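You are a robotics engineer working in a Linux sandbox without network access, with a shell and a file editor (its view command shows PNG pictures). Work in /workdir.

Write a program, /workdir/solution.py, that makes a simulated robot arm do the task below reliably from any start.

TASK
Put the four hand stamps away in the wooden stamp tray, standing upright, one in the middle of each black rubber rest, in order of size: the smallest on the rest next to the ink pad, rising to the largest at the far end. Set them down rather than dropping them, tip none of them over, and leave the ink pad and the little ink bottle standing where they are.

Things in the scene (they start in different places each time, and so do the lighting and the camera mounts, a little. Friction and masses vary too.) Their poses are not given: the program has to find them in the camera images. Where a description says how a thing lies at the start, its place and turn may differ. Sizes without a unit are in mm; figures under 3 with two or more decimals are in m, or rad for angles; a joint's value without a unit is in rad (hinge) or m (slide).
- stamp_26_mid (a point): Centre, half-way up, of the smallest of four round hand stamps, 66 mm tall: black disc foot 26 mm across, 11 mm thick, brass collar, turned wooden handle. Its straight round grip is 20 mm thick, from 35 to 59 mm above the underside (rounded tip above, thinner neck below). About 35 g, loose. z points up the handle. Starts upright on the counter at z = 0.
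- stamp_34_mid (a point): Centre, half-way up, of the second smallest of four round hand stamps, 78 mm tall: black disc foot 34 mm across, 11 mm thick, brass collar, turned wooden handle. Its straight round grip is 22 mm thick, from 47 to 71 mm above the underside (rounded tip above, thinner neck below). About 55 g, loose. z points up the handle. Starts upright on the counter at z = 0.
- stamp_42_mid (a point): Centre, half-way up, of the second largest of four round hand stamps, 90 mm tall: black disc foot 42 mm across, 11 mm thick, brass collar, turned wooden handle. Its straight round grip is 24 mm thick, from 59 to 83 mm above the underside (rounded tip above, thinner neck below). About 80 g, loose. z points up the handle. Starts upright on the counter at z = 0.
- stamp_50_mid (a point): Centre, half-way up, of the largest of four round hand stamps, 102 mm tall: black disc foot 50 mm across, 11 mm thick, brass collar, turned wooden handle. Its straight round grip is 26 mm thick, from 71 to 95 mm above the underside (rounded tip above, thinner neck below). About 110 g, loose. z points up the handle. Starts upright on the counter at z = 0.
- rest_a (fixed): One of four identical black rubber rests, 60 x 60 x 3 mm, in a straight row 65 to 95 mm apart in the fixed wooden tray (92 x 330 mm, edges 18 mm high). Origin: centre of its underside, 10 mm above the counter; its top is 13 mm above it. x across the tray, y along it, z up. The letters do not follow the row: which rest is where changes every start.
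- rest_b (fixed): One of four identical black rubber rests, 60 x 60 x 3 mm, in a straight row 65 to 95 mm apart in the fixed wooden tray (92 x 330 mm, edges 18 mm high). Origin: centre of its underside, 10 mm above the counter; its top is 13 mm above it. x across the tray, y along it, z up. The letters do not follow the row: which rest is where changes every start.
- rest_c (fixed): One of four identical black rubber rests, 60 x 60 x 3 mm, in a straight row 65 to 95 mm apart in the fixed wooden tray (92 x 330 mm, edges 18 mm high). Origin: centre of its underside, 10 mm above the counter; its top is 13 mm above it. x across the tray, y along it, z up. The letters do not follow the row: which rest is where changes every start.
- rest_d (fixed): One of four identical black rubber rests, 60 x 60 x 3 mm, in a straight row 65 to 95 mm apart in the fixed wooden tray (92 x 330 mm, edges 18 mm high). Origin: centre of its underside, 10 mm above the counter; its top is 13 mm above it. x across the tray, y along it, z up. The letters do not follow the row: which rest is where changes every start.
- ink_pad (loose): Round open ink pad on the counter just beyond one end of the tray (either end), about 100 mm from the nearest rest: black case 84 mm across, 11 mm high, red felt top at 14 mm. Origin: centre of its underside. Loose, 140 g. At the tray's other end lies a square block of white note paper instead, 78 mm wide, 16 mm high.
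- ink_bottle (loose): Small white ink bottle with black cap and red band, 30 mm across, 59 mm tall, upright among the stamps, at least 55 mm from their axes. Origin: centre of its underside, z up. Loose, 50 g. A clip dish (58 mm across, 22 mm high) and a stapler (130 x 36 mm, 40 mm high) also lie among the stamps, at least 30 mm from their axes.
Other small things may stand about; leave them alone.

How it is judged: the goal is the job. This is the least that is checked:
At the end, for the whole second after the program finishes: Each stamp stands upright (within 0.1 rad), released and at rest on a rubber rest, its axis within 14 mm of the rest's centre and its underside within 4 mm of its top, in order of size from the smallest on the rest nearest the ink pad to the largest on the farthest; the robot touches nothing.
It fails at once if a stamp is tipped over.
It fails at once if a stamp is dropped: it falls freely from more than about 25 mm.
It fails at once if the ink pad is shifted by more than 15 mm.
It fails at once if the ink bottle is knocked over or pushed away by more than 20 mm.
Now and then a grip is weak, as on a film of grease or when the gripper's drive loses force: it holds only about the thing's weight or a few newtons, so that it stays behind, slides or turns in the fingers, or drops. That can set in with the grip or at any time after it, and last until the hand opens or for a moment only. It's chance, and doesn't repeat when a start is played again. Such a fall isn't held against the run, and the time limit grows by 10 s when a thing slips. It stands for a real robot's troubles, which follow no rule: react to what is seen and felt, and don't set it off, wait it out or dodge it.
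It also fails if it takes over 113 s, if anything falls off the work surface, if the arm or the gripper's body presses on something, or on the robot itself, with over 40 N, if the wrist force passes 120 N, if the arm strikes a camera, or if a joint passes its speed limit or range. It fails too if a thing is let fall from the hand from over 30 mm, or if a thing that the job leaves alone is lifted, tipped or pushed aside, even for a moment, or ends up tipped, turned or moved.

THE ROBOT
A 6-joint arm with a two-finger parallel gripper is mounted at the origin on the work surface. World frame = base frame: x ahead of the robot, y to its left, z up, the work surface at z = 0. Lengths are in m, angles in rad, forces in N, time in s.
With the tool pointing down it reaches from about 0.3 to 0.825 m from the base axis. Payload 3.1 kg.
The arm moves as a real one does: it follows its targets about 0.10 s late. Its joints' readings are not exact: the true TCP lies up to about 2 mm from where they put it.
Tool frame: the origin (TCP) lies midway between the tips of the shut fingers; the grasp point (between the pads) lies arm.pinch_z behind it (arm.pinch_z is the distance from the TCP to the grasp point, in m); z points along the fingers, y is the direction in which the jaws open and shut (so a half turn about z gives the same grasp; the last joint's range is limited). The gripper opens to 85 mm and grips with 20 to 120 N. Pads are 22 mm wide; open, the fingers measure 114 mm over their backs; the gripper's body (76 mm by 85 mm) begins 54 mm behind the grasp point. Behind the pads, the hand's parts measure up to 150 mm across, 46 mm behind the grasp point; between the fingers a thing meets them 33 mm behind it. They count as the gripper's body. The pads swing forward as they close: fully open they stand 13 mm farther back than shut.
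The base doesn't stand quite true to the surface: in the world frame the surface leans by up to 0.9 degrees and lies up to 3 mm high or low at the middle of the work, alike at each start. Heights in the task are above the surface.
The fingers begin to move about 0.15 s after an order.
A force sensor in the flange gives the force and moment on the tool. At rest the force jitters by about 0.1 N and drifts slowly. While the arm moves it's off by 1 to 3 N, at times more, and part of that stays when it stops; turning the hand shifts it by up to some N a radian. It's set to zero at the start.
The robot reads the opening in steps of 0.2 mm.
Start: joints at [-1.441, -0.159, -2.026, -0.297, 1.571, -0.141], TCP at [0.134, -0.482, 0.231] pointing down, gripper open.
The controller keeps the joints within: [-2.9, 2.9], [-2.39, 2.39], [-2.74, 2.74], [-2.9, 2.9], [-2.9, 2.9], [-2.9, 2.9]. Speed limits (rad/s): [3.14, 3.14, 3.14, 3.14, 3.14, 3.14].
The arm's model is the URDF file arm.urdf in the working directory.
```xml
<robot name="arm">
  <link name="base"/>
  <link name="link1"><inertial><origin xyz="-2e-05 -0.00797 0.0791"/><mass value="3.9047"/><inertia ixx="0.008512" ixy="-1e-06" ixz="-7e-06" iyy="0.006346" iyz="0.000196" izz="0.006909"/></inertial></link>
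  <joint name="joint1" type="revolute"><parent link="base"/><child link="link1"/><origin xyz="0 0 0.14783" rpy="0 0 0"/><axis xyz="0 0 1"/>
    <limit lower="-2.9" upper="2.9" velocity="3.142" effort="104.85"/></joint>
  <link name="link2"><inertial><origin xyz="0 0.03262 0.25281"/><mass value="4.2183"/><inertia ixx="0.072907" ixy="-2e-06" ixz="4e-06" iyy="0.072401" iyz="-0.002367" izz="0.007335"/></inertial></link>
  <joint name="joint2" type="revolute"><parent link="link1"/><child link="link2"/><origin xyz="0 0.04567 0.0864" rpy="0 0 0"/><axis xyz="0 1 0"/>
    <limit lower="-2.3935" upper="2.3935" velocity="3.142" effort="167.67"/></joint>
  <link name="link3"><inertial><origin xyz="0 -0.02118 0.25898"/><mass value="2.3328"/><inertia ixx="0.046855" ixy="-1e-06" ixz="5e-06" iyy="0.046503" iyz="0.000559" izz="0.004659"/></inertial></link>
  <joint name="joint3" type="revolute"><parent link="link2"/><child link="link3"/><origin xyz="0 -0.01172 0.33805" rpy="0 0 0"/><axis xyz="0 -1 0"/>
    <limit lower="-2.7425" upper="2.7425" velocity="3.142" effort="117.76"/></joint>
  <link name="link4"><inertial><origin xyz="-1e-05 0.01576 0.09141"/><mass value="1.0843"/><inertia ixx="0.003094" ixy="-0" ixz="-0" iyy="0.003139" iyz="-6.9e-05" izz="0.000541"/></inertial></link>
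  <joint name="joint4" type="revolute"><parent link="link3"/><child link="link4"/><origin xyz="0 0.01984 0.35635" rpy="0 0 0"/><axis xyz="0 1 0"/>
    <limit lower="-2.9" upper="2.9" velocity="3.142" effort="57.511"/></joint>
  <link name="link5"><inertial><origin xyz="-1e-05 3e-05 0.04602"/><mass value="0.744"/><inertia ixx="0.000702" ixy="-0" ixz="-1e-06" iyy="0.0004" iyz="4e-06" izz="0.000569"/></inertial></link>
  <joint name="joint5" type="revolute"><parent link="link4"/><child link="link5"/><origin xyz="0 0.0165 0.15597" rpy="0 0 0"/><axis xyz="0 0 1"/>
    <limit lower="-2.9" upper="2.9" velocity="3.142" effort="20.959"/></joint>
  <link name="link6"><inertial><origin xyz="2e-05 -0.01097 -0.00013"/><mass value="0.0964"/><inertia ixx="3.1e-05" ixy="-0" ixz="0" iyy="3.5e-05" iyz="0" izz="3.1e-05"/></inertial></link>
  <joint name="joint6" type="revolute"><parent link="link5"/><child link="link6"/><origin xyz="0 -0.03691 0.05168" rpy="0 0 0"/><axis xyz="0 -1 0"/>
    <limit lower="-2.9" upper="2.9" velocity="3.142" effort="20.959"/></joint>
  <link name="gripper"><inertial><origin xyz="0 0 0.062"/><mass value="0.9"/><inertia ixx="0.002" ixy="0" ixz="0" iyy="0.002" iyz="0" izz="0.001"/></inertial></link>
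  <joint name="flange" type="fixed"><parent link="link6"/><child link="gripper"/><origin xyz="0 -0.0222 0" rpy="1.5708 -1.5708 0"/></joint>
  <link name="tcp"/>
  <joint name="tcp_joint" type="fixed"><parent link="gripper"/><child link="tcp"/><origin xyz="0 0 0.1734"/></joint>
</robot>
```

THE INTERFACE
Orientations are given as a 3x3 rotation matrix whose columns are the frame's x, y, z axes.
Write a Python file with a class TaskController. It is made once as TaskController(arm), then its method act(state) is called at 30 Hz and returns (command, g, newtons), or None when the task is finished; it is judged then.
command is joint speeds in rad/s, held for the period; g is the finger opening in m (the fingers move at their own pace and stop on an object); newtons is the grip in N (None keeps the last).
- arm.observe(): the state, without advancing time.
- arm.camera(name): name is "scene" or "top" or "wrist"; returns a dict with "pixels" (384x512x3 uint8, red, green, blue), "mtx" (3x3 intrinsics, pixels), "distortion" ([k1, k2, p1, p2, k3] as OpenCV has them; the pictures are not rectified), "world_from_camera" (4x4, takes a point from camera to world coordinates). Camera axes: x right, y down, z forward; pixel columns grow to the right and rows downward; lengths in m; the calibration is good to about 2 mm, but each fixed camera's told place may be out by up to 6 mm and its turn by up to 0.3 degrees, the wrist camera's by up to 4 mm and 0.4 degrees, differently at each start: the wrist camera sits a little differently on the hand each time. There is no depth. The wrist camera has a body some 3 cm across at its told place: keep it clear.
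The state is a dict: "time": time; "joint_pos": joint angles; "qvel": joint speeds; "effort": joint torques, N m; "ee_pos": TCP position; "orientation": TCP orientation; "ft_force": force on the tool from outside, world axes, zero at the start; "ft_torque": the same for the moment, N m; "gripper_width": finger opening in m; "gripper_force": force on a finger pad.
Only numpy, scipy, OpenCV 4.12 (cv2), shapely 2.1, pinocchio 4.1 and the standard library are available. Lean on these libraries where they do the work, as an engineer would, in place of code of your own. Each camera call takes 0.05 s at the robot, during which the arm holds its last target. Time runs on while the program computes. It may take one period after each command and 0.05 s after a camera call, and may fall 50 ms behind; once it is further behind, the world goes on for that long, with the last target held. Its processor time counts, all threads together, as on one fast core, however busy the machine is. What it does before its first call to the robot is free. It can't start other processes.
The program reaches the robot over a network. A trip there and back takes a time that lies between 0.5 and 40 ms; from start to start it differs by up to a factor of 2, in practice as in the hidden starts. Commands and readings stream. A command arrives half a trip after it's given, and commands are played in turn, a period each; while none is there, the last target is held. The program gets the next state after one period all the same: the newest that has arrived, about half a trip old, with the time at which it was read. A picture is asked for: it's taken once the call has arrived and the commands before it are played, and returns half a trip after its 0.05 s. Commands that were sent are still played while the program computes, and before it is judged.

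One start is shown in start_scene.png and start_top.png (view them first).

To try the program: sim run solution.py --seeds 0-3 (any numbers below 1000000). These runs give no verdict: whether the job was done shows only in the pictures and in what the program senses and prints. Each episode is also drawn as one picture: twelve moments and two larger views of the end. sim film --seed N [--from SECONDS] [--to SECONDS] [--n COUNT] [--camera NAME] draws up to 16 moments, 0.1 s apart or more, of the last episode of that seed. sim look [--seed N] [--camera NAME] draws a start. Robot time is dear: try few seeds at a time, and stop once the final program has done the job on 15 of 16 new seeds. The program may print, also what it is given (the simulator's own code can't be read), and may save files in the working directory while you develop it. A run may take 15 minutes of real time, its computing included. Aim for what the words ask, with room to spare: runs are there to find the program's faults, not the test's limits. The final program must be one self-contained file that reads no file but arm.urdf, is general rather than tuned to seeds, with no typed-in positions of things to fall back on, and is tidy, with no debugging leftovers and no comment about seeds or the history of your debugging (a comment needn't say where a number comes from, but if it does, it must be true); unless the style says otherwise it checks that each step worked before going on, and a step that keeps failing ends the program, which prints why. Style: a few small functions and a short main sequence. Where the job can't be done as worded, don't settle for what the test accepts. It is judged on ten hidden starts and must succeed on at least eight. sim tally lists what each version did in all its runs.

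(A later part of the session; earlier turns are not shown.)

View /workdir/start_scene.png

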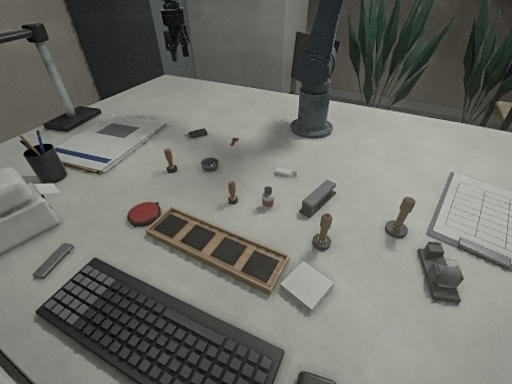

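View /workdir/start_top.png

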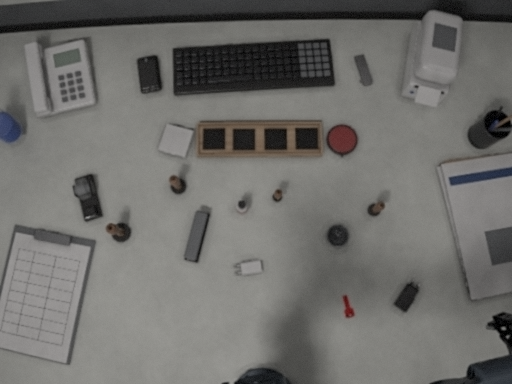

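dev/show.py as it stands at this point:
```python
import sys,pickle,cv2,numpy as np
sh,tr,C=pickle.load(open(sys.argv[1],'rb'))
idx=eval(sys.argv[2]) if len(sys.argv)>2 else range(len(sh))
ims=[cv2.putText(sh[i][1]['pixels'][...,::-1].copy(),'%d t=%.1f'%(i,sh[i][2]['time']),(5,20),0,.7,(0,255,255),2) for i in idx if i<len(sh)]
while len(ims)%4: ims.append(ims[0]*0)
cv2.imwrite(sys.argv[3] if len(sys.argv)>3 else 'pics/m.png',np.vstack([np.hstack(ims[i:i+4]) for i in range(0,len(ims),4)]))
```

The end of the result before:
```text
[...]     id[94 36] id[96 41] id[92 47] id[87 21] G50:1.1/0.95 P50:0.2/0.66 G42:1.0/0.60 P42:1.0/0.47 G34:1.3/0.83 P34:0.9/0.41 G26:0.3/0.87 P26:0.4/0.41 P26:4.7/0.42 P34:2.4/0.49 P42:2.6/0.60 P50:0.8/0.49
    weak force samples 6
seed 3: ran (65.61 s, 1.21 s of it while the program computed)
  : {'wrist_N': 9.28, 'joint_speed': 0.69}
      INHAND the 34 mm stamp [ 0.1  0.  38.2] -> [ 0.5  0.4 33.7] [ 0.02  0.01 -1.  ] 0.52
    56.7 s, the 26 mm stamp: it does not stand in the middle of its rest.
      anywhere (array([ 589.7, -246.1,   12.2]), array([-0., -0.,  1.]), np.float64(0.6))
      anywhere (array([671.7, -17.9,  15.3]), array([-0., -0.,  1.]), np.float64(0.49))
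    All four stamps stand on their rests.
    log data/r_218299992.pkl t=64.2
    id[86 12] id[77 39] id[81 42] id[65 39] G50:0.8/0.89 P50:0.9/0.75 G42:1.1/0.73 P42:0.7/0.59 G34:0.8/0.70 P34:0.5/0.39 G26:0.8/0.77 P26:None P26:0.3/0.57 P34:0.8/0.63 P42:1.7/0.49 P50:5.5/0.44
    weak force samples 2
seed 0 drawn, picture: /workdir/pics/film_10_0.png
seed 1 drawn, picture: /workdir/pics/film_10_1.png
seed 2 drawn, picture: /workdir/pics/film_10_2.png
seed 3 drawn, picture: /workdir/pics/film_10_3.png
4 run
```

View /workdir/pics/film_10_0.png

```bash
cd /workdir; python - <<'E'
import pickle,numpy as np
np.set_printoptions(precision=1,suppress=True,linewidth=200)
for f in ('218327059','218292385','218299992'):
    sh,tr,C=pickle.load(open(f'data/r_{f}.pkl','rb'))
    print(f,[(i,round(s[2]['time'],1)) for i,s in enumerate(sh)])
    last=None
    for s,p,g in tr:
        k=(round(s['gripper_force']/8),round(s['gripper_width']*1e3)) if g==0 and s['gripper_width']<0.028 else None
        if k!=last and k: print('  %.2f z=%.0f F=%.1f w=%.1f'%(s['time'],p[2]*1e3,s['gripper_force'],s['gripper_width']*1e3))
        last=k
E
python dev/show.py data/r_218327059.pkl "range(16,36)" pics/m0.png; python dev/show.py data/r_218299992.pkl "range(17,33)" pics/m1.png
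```

View /workdir/pics/m0.png

View /workdir/pics/m1.png

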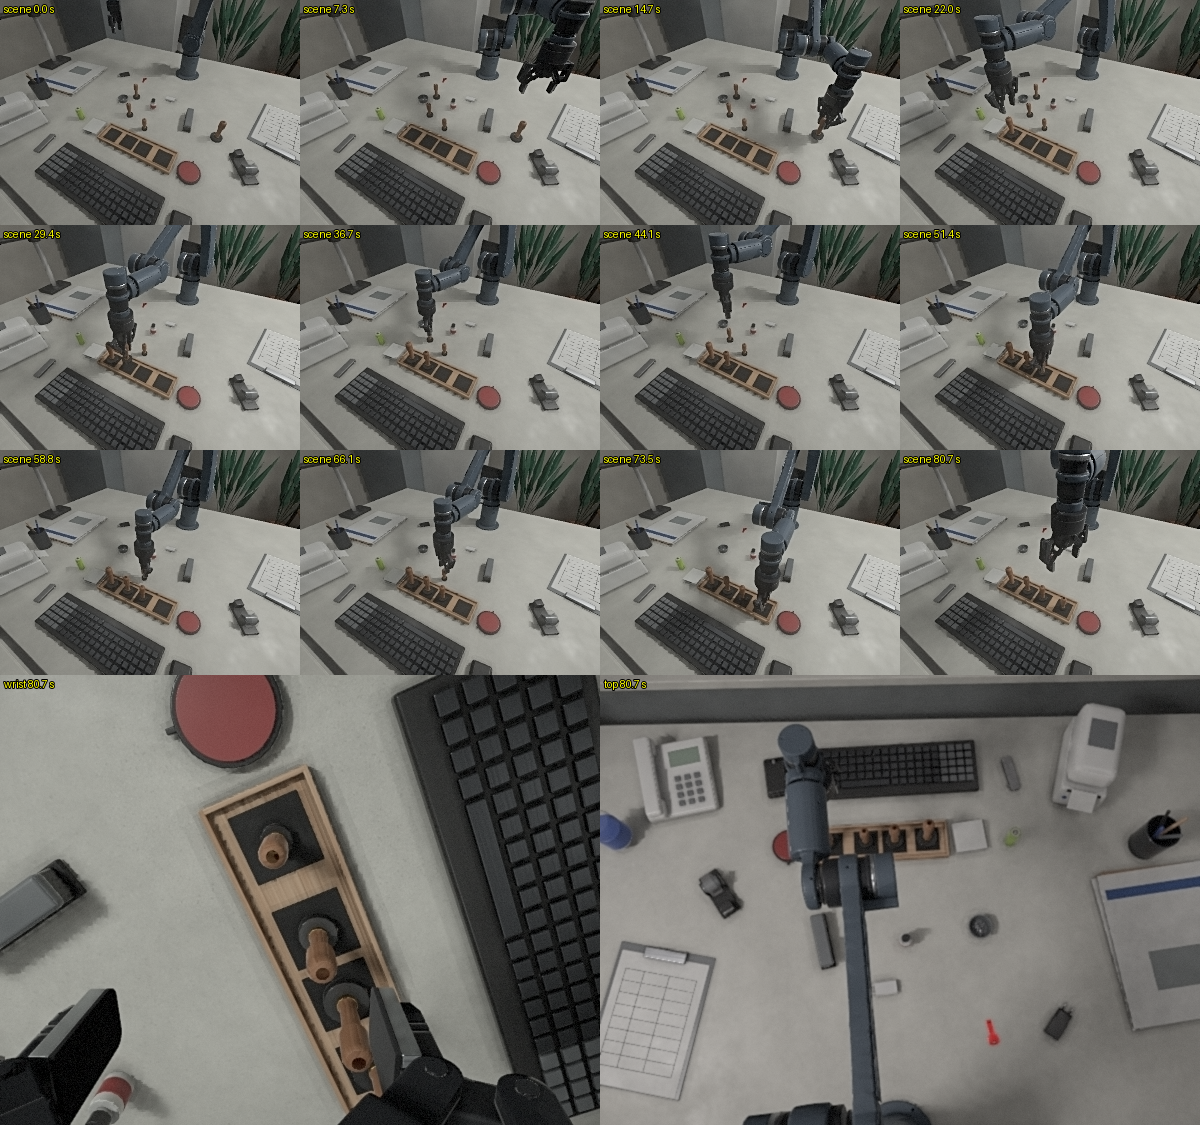

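```text
218327059 [(0, 0.0), (1, 0.0), (2, 2.1), (3, 3.7), (4, 5.4), (5, 7.1), (6, 8.4), (7, 9.2), (8, 10.1), (9, 11.8), (10, 14.4), (11, 18.0), (12, 21.7), (13, 22.9), (14, 25.5), (15, 29.3), (16, 33.0), (17, 34.2), (18, 36.9), (19, 40.6), (20, 42.4), (21, 44.0), (22, 46.6), (23, 50.0), (24, 53.6), (25, 54.9), (26, 57.5), (27, 61.2), (28, 63.5), (29, 65.1), (30, 67.7), (31, 71.0), (32, 74.6), (33, 76.5), (34, 77.5), (35, 79.2)]
  13.60 z=63 F=39.6 w=25.1
  24.72 z=47 F=0.0 w=27.7
  24.75 z=47 F=39.4 w=23.1
  35.98 z=36 F=0.0 w=25.7
  36.02 z=36 F=39.1 w=21.1
  36.25 z=36 F=30.1 w=21.1
  36.28 z=37 F=9.1 w=21.6
  36.32 z=38 F=2.9 w=21.9
  45.74 z=37 F=0.0 w=25.7
  45.77 z=37 F=38.8 w=21.1
  56.75 z=24 F=0.0 w=23.8
  56.78 z=24 F=38.6 w=19.0
  66.94 z=26 F=0.0 w=23.8
  66.97 z=26 F=38.0 w=19.0
218292385 [(0, 0.0), (1, 0.0), (2, 1.8), (3, 3.4), (4, 5.0), (5, 6.9), (6, 8.0), (7, 8.9), (8, 9.8), (9, 11.0), (10, 13.4), (11, 16.9), (12, 20.5), (13, 21.9), (14, 24.4), (15, 27.7), (16, 31.6), (17, 32.9), (18, 35.6), (19, 39.5), (20, 42.9), (21, 44.1), (22, 46.9), (23, 50.0), (24, 53.9), (25, 55.2)]
  12.63 z=61 F=39.6 w=25.1
  23.64 z=48 F=0.0 w=27.7
  23.68 z=48 F=39.4 w=23.1
  23.94 z=49 F=31.9 w=23.1
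  23.98 z=51 F=21.3 w=23.4
  24.01 z=52 F=19.3 w=23.4
  34.71 z=38 F=0.0 w=25.7
  34.74 z=38 F=39.2 w=21.1
  39.74 z=92 F=16.1 w=21.4
  39.77 z=92 F=6.1 w=21.8
  39.88 z=92 F=39.1 w=21.0
  46.02 z=24 F=0.0 w=23.8
  46.05 z=24 F=38.6 w=19.0
218299992 [(0, 0.0), (1, 0.0), (2, 2.0), (3, 3.6), (4, 5.2), (5, 6.9), (6, 8.1), (7, 9.1), (8, 10.2), (9, 11.9), (10, 14.4), (11, 17.6), (12, 20.9), (13, 21.9), (14, 24.7), (15, 28.1), (16, 31.7), (17, 34.4), (18, 37.0), (19, 40.6), (20, 44.0), (21, 46.1), (22, 48.8), (23, 52.9), (24, 56.7), (25, 58.9), (26, 60.5), (27, 61.7), (28, 62.5), (29, 64.2)]
  13.62 z=63 F=38.3 w=25.1
  23.92 z=50 F=0.0 w=27.7
  23.95 z=50 F=38.8 w=23.1
  36.21 z=35 F=0.0 w=25.7
  36.24 z=35 F=39.1 w=21.1
  48.04 z=26 F=0.0 w=23.8
  48.08 z=26 F=38.6 w=19.0
```

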